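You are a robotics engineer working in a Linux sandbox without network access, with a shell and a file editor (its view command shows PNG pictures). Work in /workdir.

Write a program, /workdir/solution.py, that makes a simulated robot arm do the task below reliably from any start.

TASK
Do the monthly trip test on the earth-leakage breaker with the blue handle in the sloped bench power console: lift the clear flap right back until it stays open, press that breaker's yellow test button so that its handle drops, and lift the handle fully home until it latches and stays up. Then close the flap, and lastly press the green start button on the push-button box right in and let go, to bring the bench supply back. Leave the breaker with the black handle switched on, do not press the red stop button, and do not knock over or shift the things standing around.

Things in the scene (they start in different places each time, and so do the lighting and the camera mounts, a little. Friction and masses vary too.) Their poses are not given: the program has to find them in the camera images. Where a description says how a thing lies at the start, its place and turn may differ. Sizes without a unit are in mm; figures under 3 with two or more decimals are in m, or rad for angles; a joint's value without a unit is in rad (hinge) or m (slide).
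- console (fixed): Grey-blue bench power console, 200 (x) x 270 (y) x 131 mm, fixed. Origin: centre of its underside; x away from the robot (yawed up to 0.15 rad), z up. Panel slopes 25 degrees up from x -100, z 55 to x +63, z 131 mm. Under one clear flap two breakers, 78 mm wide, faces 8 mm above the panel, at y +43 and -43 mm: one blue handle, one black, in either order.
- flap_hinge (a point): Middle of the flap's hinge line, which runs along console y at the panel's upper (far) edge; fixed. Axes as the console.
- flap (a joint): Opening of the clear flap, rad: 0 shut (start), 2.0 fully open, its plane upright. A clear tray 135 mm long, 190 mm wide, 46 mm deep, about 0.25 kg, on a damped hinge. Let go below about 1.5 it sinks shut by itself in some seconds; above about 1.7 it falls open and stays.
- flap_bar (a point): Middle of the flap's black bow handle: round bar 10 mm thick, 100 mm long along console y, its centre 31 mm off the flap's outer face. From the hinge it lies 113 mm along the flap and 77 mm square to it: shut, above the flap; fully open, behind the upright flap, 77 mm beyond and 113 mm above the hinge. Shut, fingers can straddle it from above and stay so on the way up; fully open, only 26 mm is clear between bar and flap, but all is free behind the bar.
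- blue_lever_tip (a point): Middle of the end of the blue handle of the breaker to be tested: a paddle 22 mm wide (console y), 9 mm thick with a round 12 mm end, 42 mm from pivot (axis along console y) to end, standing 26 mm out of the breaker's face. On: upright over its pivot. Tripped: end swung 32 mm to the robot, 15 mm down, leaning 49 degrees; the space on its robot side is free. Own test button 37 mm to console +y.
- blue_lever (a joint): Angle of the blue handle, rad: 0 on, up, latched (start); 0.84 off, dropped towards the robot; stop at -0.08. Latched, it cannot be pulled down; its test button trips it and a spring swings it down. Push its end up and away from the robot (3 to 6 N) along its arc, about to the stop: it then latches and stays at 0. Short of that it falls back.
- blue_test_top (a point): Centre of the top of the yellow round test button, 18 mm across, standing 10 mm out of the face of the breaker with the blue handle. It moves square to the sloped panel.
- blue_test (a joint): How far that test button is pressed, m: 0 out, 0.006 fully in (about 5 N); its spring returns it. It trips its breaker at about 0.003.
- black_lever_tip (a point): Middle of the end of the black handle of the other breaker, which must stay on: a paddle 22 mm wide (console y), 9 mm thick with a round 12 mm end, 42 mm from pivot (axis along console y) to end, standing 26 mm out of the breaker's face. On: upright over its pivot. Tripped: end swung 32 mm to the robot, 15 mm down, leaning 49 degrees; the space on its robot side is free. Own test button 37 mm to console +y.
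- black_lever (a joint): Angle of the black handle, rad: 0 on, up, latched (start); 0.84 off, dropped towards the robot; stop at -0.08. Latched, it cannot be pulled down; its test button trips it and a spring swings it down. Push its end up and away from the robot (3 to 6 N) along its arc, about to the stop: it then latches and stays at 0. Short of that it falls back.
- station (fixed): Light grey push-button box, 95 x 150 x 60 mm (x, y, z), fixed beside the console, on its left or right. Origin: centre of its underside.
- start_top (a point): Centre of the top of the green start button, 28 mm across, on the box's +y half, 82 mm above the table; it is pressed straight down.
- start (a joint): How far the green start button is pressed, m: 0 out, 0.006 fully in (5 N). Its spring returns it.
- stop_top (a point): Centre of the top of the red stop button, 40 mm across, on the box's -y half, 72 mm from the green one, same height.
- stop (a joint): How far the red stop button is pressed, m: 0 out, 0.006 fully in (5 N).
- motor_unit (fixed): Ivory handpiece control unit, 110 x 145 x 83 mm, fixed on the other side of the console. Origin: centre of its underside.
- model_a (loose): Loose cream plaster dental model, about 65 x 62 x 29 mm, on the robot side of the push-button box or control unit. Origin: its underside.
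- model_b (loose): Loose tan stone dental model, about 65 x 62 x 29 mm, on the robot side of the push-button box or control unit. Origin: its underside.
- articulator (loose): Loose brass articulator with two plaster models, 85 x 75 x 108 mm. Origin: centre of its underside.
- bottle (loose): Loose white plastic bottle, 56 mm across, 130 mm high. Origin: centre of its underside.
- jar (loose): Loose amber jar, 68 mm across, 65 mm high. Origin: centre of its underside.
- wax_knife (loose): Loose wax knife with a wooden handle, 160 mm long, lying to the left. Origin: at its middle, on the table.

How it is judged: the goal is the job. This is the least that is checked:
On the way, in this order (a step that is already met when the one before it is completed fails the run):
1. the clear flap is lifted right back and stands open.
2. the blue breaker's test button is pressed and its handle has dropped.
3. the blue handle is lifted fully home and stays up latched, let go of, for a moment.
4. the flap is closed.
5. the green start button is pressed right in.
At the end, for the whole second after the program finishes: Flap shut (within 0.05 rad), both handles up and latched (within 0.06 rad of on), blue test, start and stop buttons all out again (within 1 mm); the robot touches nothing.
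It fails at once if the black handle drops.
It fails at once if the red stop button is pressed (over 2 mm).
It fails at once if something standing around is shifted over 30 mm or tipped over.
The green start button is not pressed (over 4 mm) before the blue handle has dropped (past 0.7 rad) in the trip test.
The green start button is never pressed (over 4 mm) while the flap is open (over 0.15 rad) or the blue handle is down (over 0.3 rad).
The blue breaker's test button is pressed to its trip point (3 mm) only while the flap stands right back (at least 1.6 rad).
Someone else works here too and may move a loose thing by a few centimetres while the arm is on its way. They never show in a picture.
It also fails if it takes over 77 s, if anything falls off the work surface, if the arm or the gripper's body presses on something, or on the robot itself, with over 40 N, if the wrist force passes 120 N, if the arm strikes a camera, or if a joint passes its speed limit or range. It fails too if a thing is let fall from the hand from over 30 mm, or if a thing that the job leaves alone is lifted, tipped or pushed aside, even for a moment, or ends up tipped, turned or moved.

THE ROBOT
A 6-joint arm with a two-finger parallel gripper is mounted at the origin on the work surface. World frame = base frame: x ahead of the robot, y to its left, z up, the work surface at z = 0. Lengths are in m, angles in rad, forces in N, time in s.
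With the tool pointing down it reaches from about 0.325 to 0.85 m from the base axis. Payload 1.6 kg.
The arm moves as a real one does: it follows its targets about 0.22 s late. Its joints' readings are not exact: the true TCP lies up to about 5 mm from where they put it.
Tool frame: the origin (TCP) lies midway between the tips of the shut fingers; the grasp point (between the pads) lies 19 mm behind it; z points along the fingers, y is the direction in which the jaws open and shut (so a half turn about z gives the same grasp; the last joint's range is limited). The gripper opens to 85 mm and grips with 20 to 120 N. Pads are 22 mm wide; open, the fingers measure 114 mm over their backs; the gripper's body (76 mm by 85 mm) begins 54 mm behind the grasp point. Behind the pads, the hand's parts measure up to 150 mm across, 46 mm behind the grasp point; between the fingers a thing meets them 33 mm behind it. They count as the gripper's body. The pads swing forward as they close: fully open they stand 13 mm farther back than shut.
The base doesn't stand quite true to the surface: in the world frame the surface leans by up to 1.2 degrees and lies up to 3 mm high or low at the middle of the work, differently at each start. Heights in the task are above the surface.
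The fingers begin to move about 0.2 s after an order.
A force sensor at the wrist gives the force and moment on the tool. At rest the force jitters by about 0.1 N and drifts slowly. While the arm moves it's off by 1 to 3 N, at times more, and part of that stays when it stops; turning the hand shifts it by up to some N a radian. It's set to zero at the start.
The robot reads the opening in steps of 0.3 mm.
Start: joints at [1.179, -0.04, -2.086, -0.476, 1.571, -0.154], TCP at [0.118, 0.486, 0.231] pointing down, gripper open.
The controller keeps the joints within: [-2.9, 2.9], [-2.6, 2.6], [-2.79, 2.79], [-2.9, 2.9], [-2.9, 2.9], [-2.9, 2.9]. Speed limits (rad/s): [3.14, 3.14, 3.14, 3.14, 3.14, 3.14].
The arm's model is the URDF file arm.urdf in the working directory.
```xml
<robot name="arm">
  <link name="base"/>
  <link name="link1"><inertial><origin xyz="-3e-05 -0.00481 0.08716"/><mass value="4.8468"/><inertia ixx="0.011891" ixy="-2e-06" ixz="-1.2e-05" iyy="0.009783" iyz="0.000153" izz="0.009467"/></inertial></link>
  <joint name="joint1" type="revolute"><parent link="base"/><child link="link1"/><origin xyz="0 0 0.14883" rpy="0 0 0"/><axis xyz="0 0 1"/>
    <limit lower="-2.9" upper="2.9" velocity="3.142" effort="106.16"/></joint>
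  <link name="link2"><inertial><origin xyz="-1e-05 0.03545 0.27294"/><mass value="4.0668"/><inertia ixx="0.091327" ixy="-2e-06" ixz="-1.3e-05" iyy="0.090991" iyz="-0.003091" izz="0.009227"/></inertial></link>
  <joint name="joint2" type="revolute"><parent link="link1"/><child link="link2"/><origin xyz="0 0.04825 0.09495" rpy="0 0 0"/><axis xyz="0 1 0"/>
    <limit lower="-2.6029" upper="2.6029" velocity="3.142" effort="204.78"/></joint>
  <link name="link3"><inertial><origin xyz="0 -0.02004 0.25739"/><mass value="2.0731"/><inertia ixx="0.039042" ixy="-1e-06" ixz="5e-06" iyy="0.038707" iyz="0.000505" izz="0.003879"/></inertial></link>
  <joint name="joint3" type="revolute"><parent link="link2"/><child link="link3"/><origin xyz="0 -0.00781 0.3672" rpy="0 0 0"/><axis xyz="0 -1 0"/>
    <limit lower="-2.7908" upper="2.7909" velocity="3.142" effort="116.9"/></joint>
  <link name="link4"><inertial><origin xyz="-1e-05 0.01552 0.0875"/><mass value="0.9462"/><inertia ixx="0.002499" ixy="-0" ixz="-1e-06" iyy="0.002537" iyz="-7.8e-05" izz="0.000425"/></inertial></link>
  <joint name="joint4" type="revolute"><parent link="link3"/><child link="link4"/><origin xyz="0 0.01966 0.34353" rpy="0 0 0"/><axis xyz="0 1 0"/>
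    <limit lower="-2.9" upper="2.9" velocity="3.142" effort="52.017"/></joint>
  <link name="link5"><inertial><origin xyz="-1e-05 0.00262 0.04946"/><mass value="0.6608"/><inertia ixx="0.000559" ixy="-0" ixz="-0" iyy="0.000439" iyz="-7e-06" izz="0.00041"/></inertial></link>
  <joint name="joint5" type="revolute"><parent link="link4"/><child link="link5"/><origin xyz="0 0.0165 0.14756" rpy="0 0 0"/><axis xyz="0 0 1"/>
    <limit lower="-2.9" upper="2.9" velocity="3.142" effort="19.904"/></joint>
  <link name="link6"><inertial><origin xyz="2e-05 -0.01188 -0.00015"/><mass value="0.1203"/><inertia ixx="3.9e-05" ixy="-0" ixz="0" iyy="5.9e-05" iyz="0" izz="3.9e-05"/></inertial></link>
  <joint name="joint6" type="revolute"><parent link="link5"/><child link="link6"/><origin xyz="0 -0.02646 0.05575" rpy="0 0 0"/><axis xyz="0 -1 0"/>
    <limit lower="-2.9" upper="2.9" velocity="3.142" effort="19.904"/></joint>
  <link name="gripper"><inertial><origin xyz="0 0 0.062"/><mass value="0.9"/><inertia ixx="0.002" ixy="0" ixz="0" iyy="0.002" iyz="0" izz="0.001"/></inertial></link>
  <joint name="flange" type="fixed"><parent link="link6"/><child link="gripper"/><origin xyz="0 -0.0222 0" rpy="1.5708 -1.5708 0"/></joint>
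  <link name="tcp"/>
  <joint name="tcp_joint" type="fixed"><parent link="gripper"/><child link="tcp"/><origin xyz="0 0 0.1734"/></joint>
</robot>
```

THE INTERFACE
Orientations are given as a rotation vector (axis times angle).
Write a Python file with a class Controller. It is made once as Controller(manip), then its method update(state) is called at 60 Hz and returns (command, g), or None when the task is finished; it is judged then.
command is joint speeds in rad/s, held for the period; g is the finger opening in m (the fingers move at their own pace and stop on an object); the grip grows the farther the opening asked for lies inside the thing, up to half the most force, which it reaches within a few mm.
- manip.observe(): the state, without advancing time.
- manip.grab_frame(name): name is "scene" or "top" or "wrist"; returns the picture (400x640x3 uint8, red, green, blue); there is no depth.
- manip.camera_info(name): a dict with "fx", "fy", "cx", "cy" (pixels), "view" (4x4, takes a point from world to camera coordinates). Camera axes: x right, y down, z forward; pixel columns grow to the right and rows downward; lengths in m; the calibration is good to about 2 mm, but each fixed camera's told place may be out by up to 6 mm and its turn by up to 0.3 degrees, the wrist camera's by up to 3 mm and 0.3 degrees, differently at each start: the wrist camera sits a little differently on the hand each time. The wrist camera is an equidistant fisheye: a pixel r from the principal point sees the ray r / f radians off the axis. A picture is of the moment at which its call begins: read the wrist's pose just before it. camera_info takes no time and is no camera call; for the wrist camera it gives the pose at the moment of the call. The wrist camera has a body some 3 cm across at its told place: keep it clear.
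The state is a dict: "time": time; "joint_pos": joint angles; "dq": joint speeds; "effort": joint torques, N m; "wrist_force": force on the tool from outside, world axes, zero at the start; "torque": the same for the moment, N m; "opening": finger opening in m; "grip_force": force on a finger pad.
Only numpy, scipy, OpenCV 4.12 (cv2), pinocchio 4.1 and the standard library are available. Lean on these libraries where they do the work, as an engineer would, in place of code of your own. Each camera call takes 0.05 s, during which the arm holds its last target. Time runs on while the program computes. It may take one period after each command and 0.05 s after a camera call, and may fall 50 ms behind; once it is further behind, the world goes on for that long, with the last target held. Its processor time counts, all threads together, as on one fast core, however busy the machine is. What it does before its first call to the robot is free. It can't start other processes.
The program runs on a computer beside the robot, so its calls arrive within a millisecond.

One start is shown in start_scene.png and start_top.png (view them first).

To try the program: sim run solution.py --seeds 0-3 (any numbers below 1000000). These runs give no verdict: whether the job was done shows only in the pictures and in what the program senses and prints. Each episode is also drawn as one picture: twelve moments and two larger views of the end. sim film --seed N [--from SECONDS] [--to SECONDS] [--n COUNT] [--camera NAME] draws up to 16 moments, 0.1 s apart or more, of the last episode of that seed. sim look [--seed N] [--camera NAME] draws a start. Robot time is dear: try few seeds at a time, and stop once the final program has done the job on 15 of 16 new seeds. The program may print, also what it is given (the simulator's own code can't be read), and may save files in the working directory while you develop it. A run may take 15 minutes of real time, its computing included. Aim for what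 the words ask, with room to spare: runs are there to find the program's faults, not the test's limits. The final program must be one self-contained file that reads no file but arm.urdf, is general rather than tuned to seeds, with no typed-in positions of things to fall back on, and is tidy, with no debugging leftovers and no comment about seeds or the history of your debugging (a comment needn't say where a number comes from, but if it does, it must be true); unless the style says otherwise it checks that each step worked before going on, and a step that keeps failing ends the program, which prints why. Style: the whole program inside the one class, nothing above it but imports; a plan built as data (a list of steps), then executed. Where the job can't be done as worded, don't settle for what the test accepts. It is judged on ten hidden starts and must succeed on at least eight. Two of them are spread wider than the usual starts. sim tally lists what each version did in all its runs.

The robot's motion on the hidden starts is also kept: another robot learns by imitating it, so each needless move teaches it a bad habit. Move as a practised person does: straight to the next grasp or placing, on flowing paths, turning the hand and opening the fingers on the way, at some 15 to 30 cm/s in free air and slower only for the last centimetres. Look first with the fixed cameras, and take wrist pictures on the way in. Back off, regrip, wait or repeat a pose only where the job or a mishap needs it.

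View /workdir/start_scene.png

View /workdir/start_top.png

```bash
cd /workdir; ls -la; sim --help; sim run --help; sim look --help; sim film --help; nproc; python -V; python -c "import matplotlib"
```

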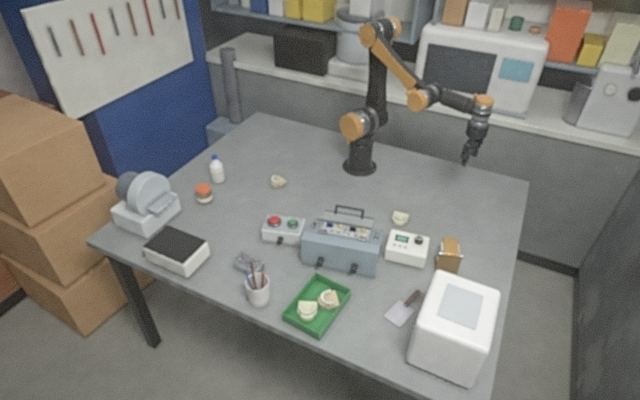

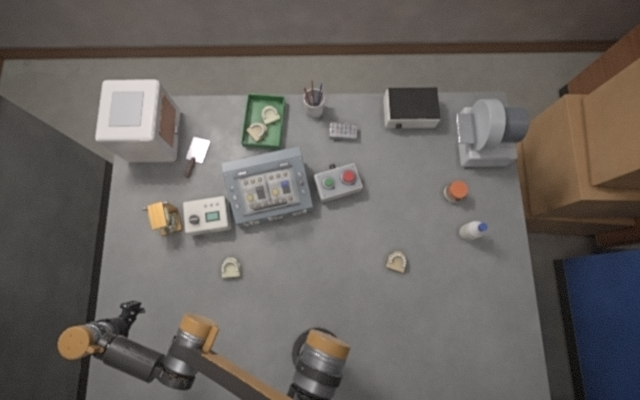

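```text
total 684
drwxr-xr-x  3 agent agent   4096 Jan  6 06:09 .
drwxr-xr-x 23 root  root    4096 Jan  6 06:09 ..
-rw-r--r--  1 agent agent   3058 Jan  1  1970 arm.urdf
drwxr-xr-x  2 agent agent   4096 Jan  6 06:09 pics
-rw-r--r--  1 agent agent 369551 Jan  1  1970 start_scene.png
-rw-r--r--  1 agent agent 310793 Jan  1  1970 start_top.png
usage: sim [-h] {run,look,film,tally} ...

positional arguments:
  {run,look,film,tally}

options:
  -h, --help            show this help message and exit
usage: sim run [-h] [--seeds SEEDS] [--film] program

positional arguments:
  program

options:
  -h, --help     show this help message and exit
  --seeds SEEDS
  --film
usage: sim look [-h] [--seed SEED] [--camera CAMERA]

options:
  -h, --help       show this help message and exit
  --seed SEED
  --camera CAMERA
usage: sim film [-h] [--seed SEED] [--from START] [--to STOP] [--n N]
                [--camera CAMERA]

options:
  -h, --help       show this help message and exit
  --seed SEED
  --from START
  --to STOP
  --n N
  --camera CAMERA
4
Python 3.13.15
Traceback (most recent call last):
  File "<string>", line 1, in <module>
    import matplotlib
ModuleNotFoundError: No module named 'matplotlib'
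```

```bash
cd /workdir; cat arm.urdf | head -5; for s in 0 1 2 3; do for c in top scene wrist; do sim look --seed $s --camera $c; done; done; ls pics; sim tally
```

```text
<robot name="arm">
  <link name="base"/>
  <link name="link1"><inertial><origin xyz="-3e-05 -0.00481 0.08716"/><mass value="4.8468"/><inertia ixx="0.011891" ixy="-2e-06" ixz="-1.2e-05" iyy="0.009783" iyz="0.000153" izz="0.009467"/></inertial></link>
  <joint name="joint1" type="revolute"><parent link="base"/><child link="link1"/><origin xyz="0 0 0.14883" rpy="0 0 0"/><axis xyz="0 0 1"/>
    <limit lower="-2.9" upper="2.9" velocity="3.142" effort="106.16"/></joint>
picture: /workdir/pics/look_1.png
picture: /workdir/pics/look_2.png
picture: /workdir/pics/look_3.png
picture: /workdir/pics/look_4.png
picture: /workdir/pics/look_5.png
picture: /workdir/pics/look_6.png
picture: /workdir/pics/look_7.png
picture: /workdir/pics/look_8.png
picture: /workdir/pics/look_9.png
picture: /workdir/pics/look_10.png
picture: /workdir/pics/look_11.png
picture: /workdir/pics/look_12.png
look_1.png
look_10.png
look_11.png
look_12.png
look_2.png
look_3.png
look_4.png
look_5.png
look_6.png
look_7.png
look_8.png
look_9.png
no runs yet
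```

```bash
cd /workdir; python -c "
import cv2,numpy as np
I=[cv2.imread(f'pics/look_{i}.png') for i in range(1,13)]
print(I[0].shape)
cv2.imwrite('/tmp/m.png',np.vstack([np.hstack(I[3*i:3*i+3]) for i in range(4)]))"
```

View /tmp/m.png

```text
(400, 640, 3)
```

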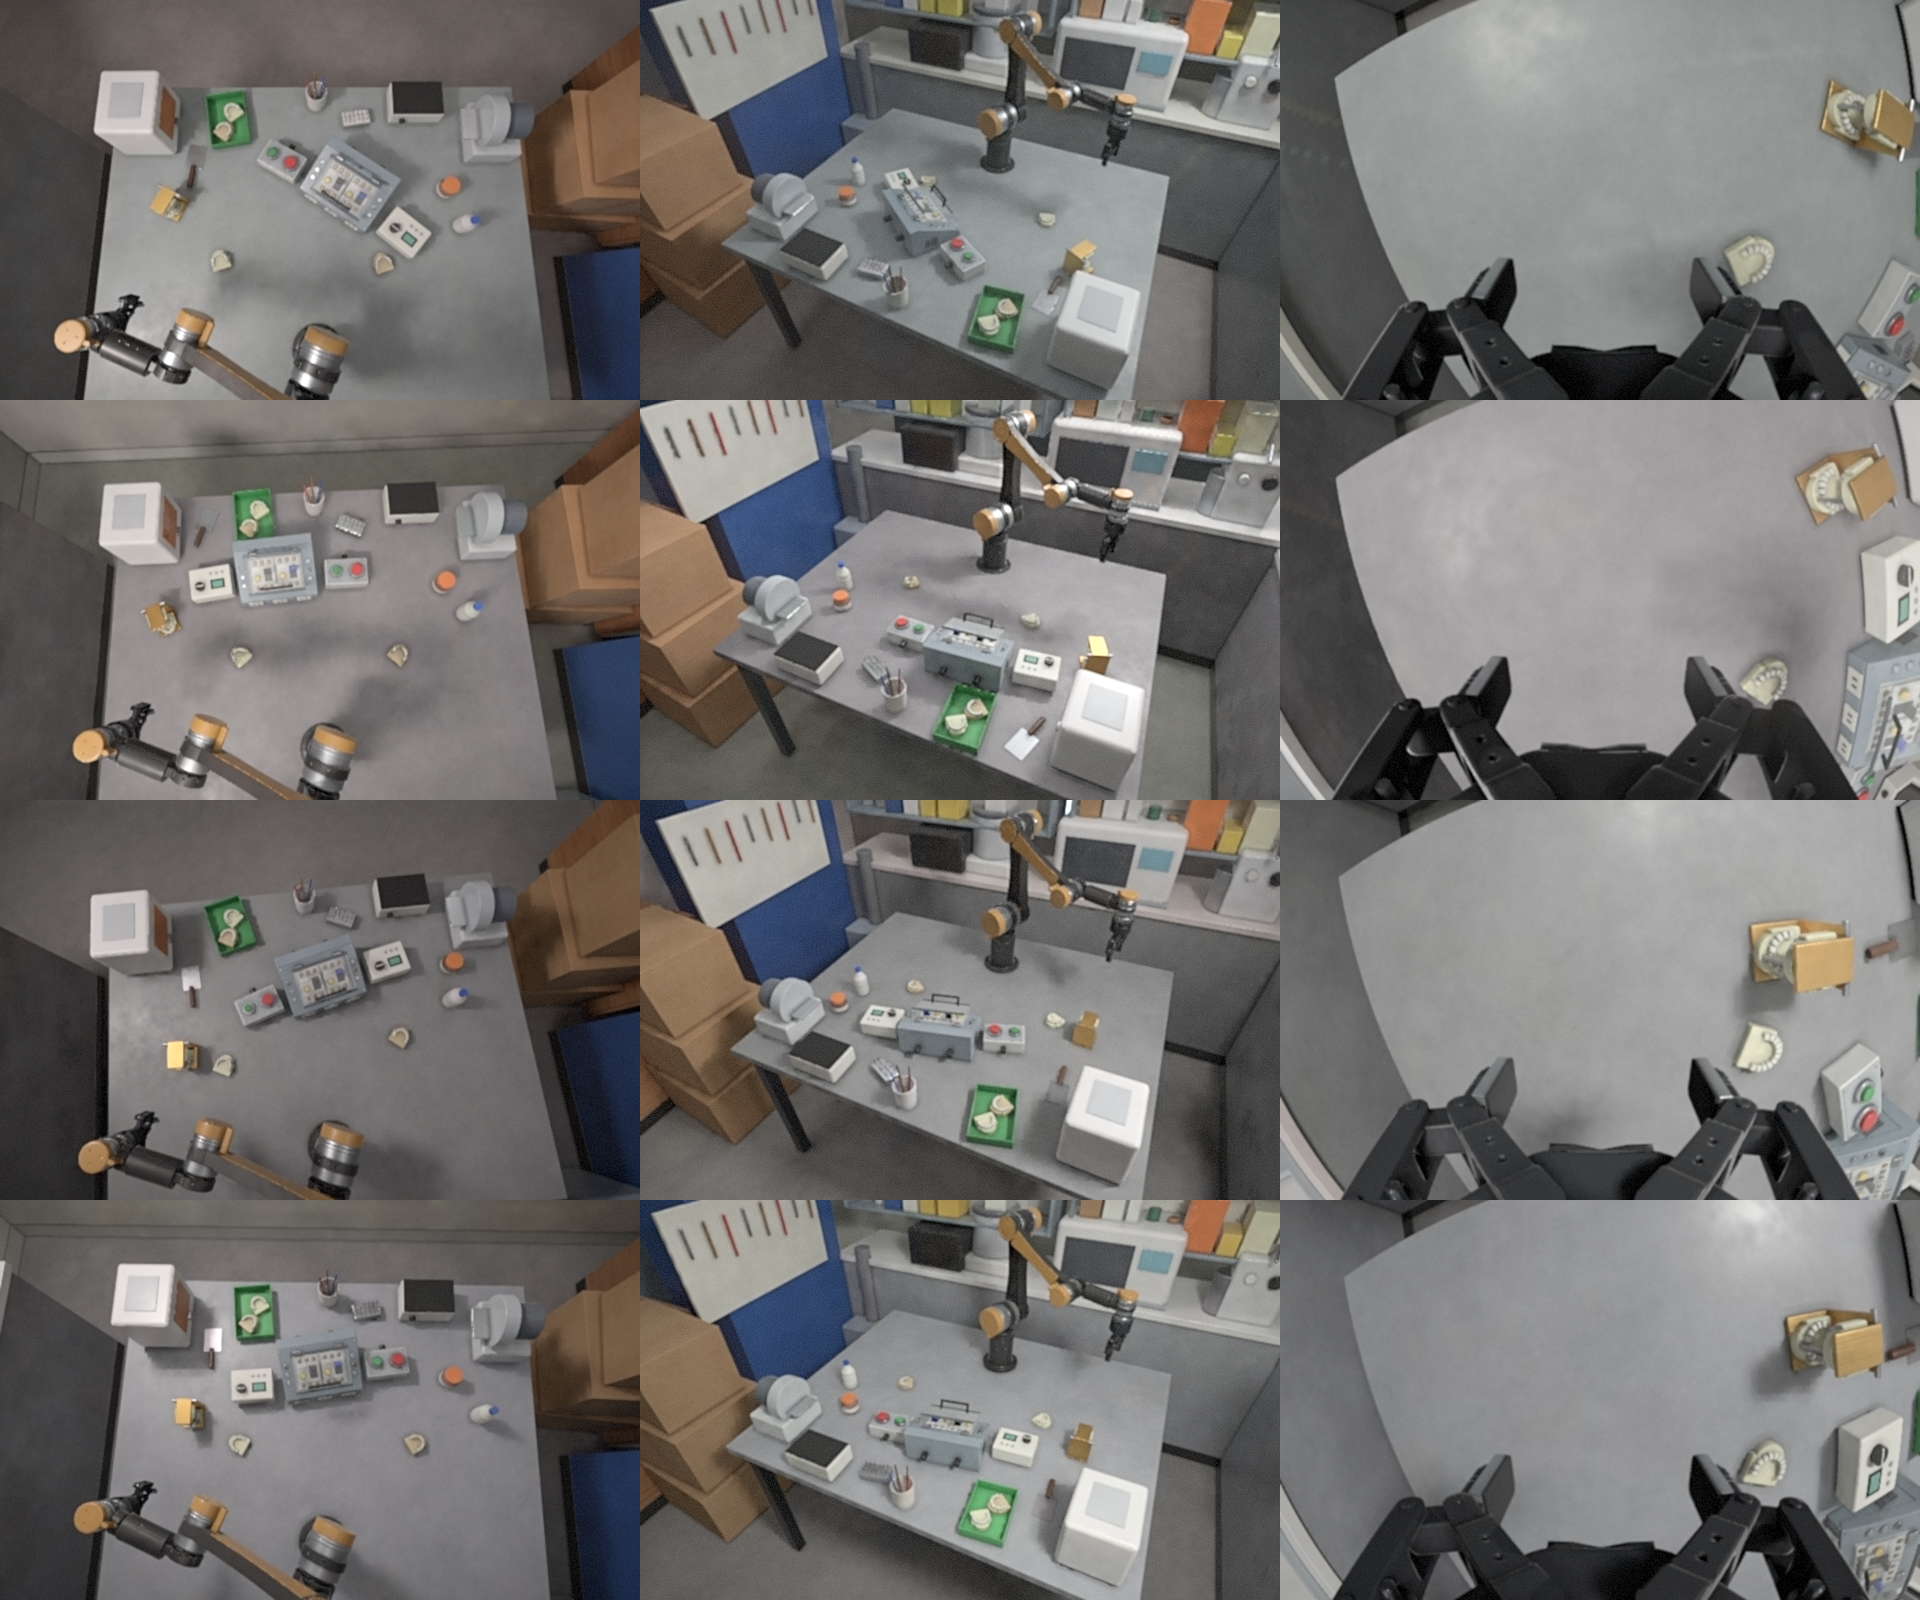

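```bash
cd /workdir; mkdir -p dev data; cat > dev/probe0.py <<'E'
import numpy as np, pickle, time, os
class Controller:
    def __init__(s,m): s.m=m
    def update(s,st):
        d={'st':st}
        for c in ('top','scene','wrist'):
            d[c]=(s.m.camera_info(c),s.m.grab_frame(c))
        n=len([f for f in os.listdir('data') if f.startswith('p0_')])
        pickle.dump(d,open(f'data/p0_{time.time():.3f}.pkl','wb'))
        np.set_printoptions(precision=4,suppress=True)
        print(st)
        for c in ('top','scene','wrist'): print(c,d[c][0], np.linalg.inv(d[c][0]['view']))
        return None
E
sim run dev/probe0.py --seeds 0-1; ls data
```

```text
seed 0: ran (1.45 s)
  peaks (forces smoothed over 0.04 s; joint_speed as a share of its limit): {'wrist_N': 0.01, 'joint_speed': 0.0}
  printed:
    {'time': 0.0, 'joint_pos': array([ 1.1795, -0.0398, -2.0864, -0.4734,  1.5702, -0.1538]), 'dq': array([ 0.0004, -0.0004, -0.0005,  0.0001, -0.0008, -0.0001]), 'effort': array([ -0.0126, -20.0226,  19.6447,  -4.3022,  -0.0029,   0.0039]), 'wrist_force': array([0., 0., 0.]), 'torque': array([-0.0001, -0.0007,  0.0004]), 'grip_force': 0.0, 'opening': 0.08544900000000001}
    top {'fx': 351.88186224344753, 'fy': 351.88186224344753, 'cx': 315.3628238394711, 'cy': 210.07987238636363, 'view': array([[-0.0073, -0.9999, -0.0094,  0.0081],
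           [-0.9804,  0.009 , -0.1967,  0.4628],
           [ 0.1968,  0.0078, -0.9804,  1.163 ],
           [ 0.    ,  0.    ,  0.    ,  1.    ]])} [[-0.0073 -0.9804  0.1968  0.2249]
     [-0.9999  0.009   0.0078 -0.0051]
     [-0.0094 -0.1967 -0.9804  1.2314]
     [ 0.      0.      0.      1.    ]]
    scene {'fx': 415.0157681223371, 'fy': 415.0157681223371, 'cx': 320.8440801726771, 'cy': 203.13621050339248, 'view': array([[-0.4315,  0.9019,  0.0181,  0.1648],
           [ 0.5852,  0.2951, -0.7553, -0.1805],
           [-0.6866, -0.3153, -0.6552,  1.9847],
           [ 0.    ,  0.    ,  0.    ,  1.    ]])} [[-0.4315  0.5852 -0.6866  1.5393]
     [ 0.9019  0.2951 -0.3153  0.5304]
     [ 0.0181 -0.7553 -0.6552  1.161 ]
     [ 0.      0.      0.      1.    ]]
    wrist {'fx': 309.70691628693146, 'fy': 309.70691628693146, 'cx': 322.86256479794645, 'cy': 202.7132851476314, 'view': array([[ 0.9722, -0.2343, -0.0008, -0.0018],
           [-0.224 , -0.9306,  0.2894,  0.4399],
           [-0.0685, -0.2812, -0.9572,  0.5233],
           [ 0.    ,  0.    ,  0.    ,  1.    ]])} [[ 0.9722 -0.224  -0.0685  0.1362]
     [-0.2343 -0.9306 -0.2812  0.5561]
     [-0.0008  0.2894 -0.9572  0.3736]
     [ 0.      0.      0.      1.    ]]
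seed 1: ran (1.45 s)
  peaks (forces smoothed over 0.04 s; joint_speed as a share of its limit): {'wrist_N': 0.01, 'joint_speed': 0.0}
  printed:
    {'time': 0.0, 'joint_pos': array([ 1.1804, -0.0398, -2.0864, -0.4734,  1.5725, -0.1538]), 'dq': array([-0.0003, -0.0001,  0.0001,  0.0004,  0.0007,  0.0008]), 'effort': array([ -0.2682, -19.6419,  19.7876,  -4.3112,  -0.0187,   0.0091]), 'wrist_force': array([0., 0., 0.]), 'torque': array([0.0085, 0.0057, 0.0032]), 'grip_force': 0.0, 'opening': 0.08544900000000001}
    top {'fx': 351.88186224344753, 'fy': 351.88186224344753, 'cx': 315.3628238394711, 'cy': 210.07987238636363, 'view': array([[-0.0413, -0.9991, -0.0075,  0.0394],
           [-0.9811,  0.042 , -0.1887,  0.4591],
           [ 0.1889, -0.0004, -0.982 ,  1.1879],
           [ 0.    ,  0.    ,  0.    ,  1.    ]])} [[-0.0413 -0.9811  0.1889  0.2277]
     [-0.9991  0.042  -0.0004  0.0206]
     [-0.0075 -0.1887 -0.982   1.2534]
     [ 0.      0.      0.      1.    ]]
    scene {'fx': 415.0157681223371, 'fy': 415.0157681223371, 'cx': 320.8440801726771, 'cy': 203.13621050339248, 'view': array([[-0.4119,  0.9111,  0.0131,  0.1516],
           [ 0.573 ,  0.2702, -0.7737, -0.1876],
           [-0.7085, -0.3112, -0.6334,  1.9619],
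           [ 0.    ,  0.    ,  0.    ,  1.    ]])} [[-0.4119  0.573  -0.7085  1.56  ]
     [ 0.9111  0.2702 -0.3112  0.5231]
     [ 0.0131 -0.7737 -0.6334  1.0955]
     [ 0.      0.      0.      1.    ]]
    wrist {'fx': 309.70691628693146, 'fy': 309.70691628693146, 'cx': 322.86256479794645, 'cy': 202.7132851476314, 'view': array([[ 0.9724, -0.2334, -0.0031, -0.0007],
           [-0.2226, -0.9311,  0.2891,  0.4401],
           [-0.0703, -0.2804, -0.9573,  0.5232],
           [ 0.    ,  0.    ,  0.    ,  1.    ]])} [[ 0.9724 -0.2226 -0.0703  0.1355]
     [-0.2334 -0.9311 -0.2804  0.5563]
     [-0.0031  0.2891 -0.9573  0.3736]
     [ 0.      0.      0.      1.    ]]
2 run
p0_1799215941.678.pkl
p0_1799215943.530.pkl
```

```bash
cd /workdir; cat > dev/k.py <<'E'
import numpy as np, pinocchio as pin, pickle, glob, cv2
np.set_printoptions(precision=4,suppress=True,linewidth=150)
M=pin.buildModelFromUrdf('/workdir/arm.urdf'); D=M.createData(); F=M.getFrameId('tcp')
def fk(q):
    pin.framesForwardKinematics(M,D,np.array(q,float)); return D.oMf[F].homogeneous.copy()
E
cd dev; python -c "
from k import *
for f in sorted(glob.glob('../data/p0*')):
    d=pickle.load(open(f,'rb'));T=fk(d['st']['joint_pos']);print(T);print(np.linalg.inv(T)@np.linalg.inv(d['wrist'][0]['view']))
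I=[cv2.imread(f'../pics/look_{i}.png') for i in (1,4,7,10)]
c=[(340,190),(290,170),(320,180),(330,170)]
o=[cv2.resize(i[y-60:y+60,x-100:x+100],None,fx=4.5,fy=4.5,interpolation=cv2.INTER_CUBIC) for i,(x,y) in zip(I,c)]
cv2.imwrite('/tmp/m.png',np.vstack([np.hstack(o[:2]),np.hstack(o[2:])]))
"
```

View /tmp/m.png

```text
[[ 0.2344  0.9721 -0.0025  0.1166]
 [ 0.9721 -0.2344 -0.0015  0.4857]
 [-0.0021 -0.0021 -1.      0.2308]
 [ 0.      0.      0.      1.    ]]
[[ 0.0011 -0.9579 -0.2871  0.0727]
 [ 1.      0.0013 -0.0006  0.0015]
 [ 0.001  -0.2871  0.9579 -0.143 ]
 [ 0.      0.      0.      1.    ]]
[[ 0.2353  0.9719 -0.0004  0.1176]
 [ 0.9719 -0.2353 -0.0024  0.4854]
 [-0.0024  0.0002 -1.      0.2308]
 [ 0.      0.      0.      1.    ]]
[[ 0.0011 -0.9579 -0.2871  0.0727]
 [ 1.      0.0013 -0.0006  0.0015]
 [ 0.001  -0.2871  0.9579 -0.143 ]
 [ 0.      0.      0.      1.    ]]
```

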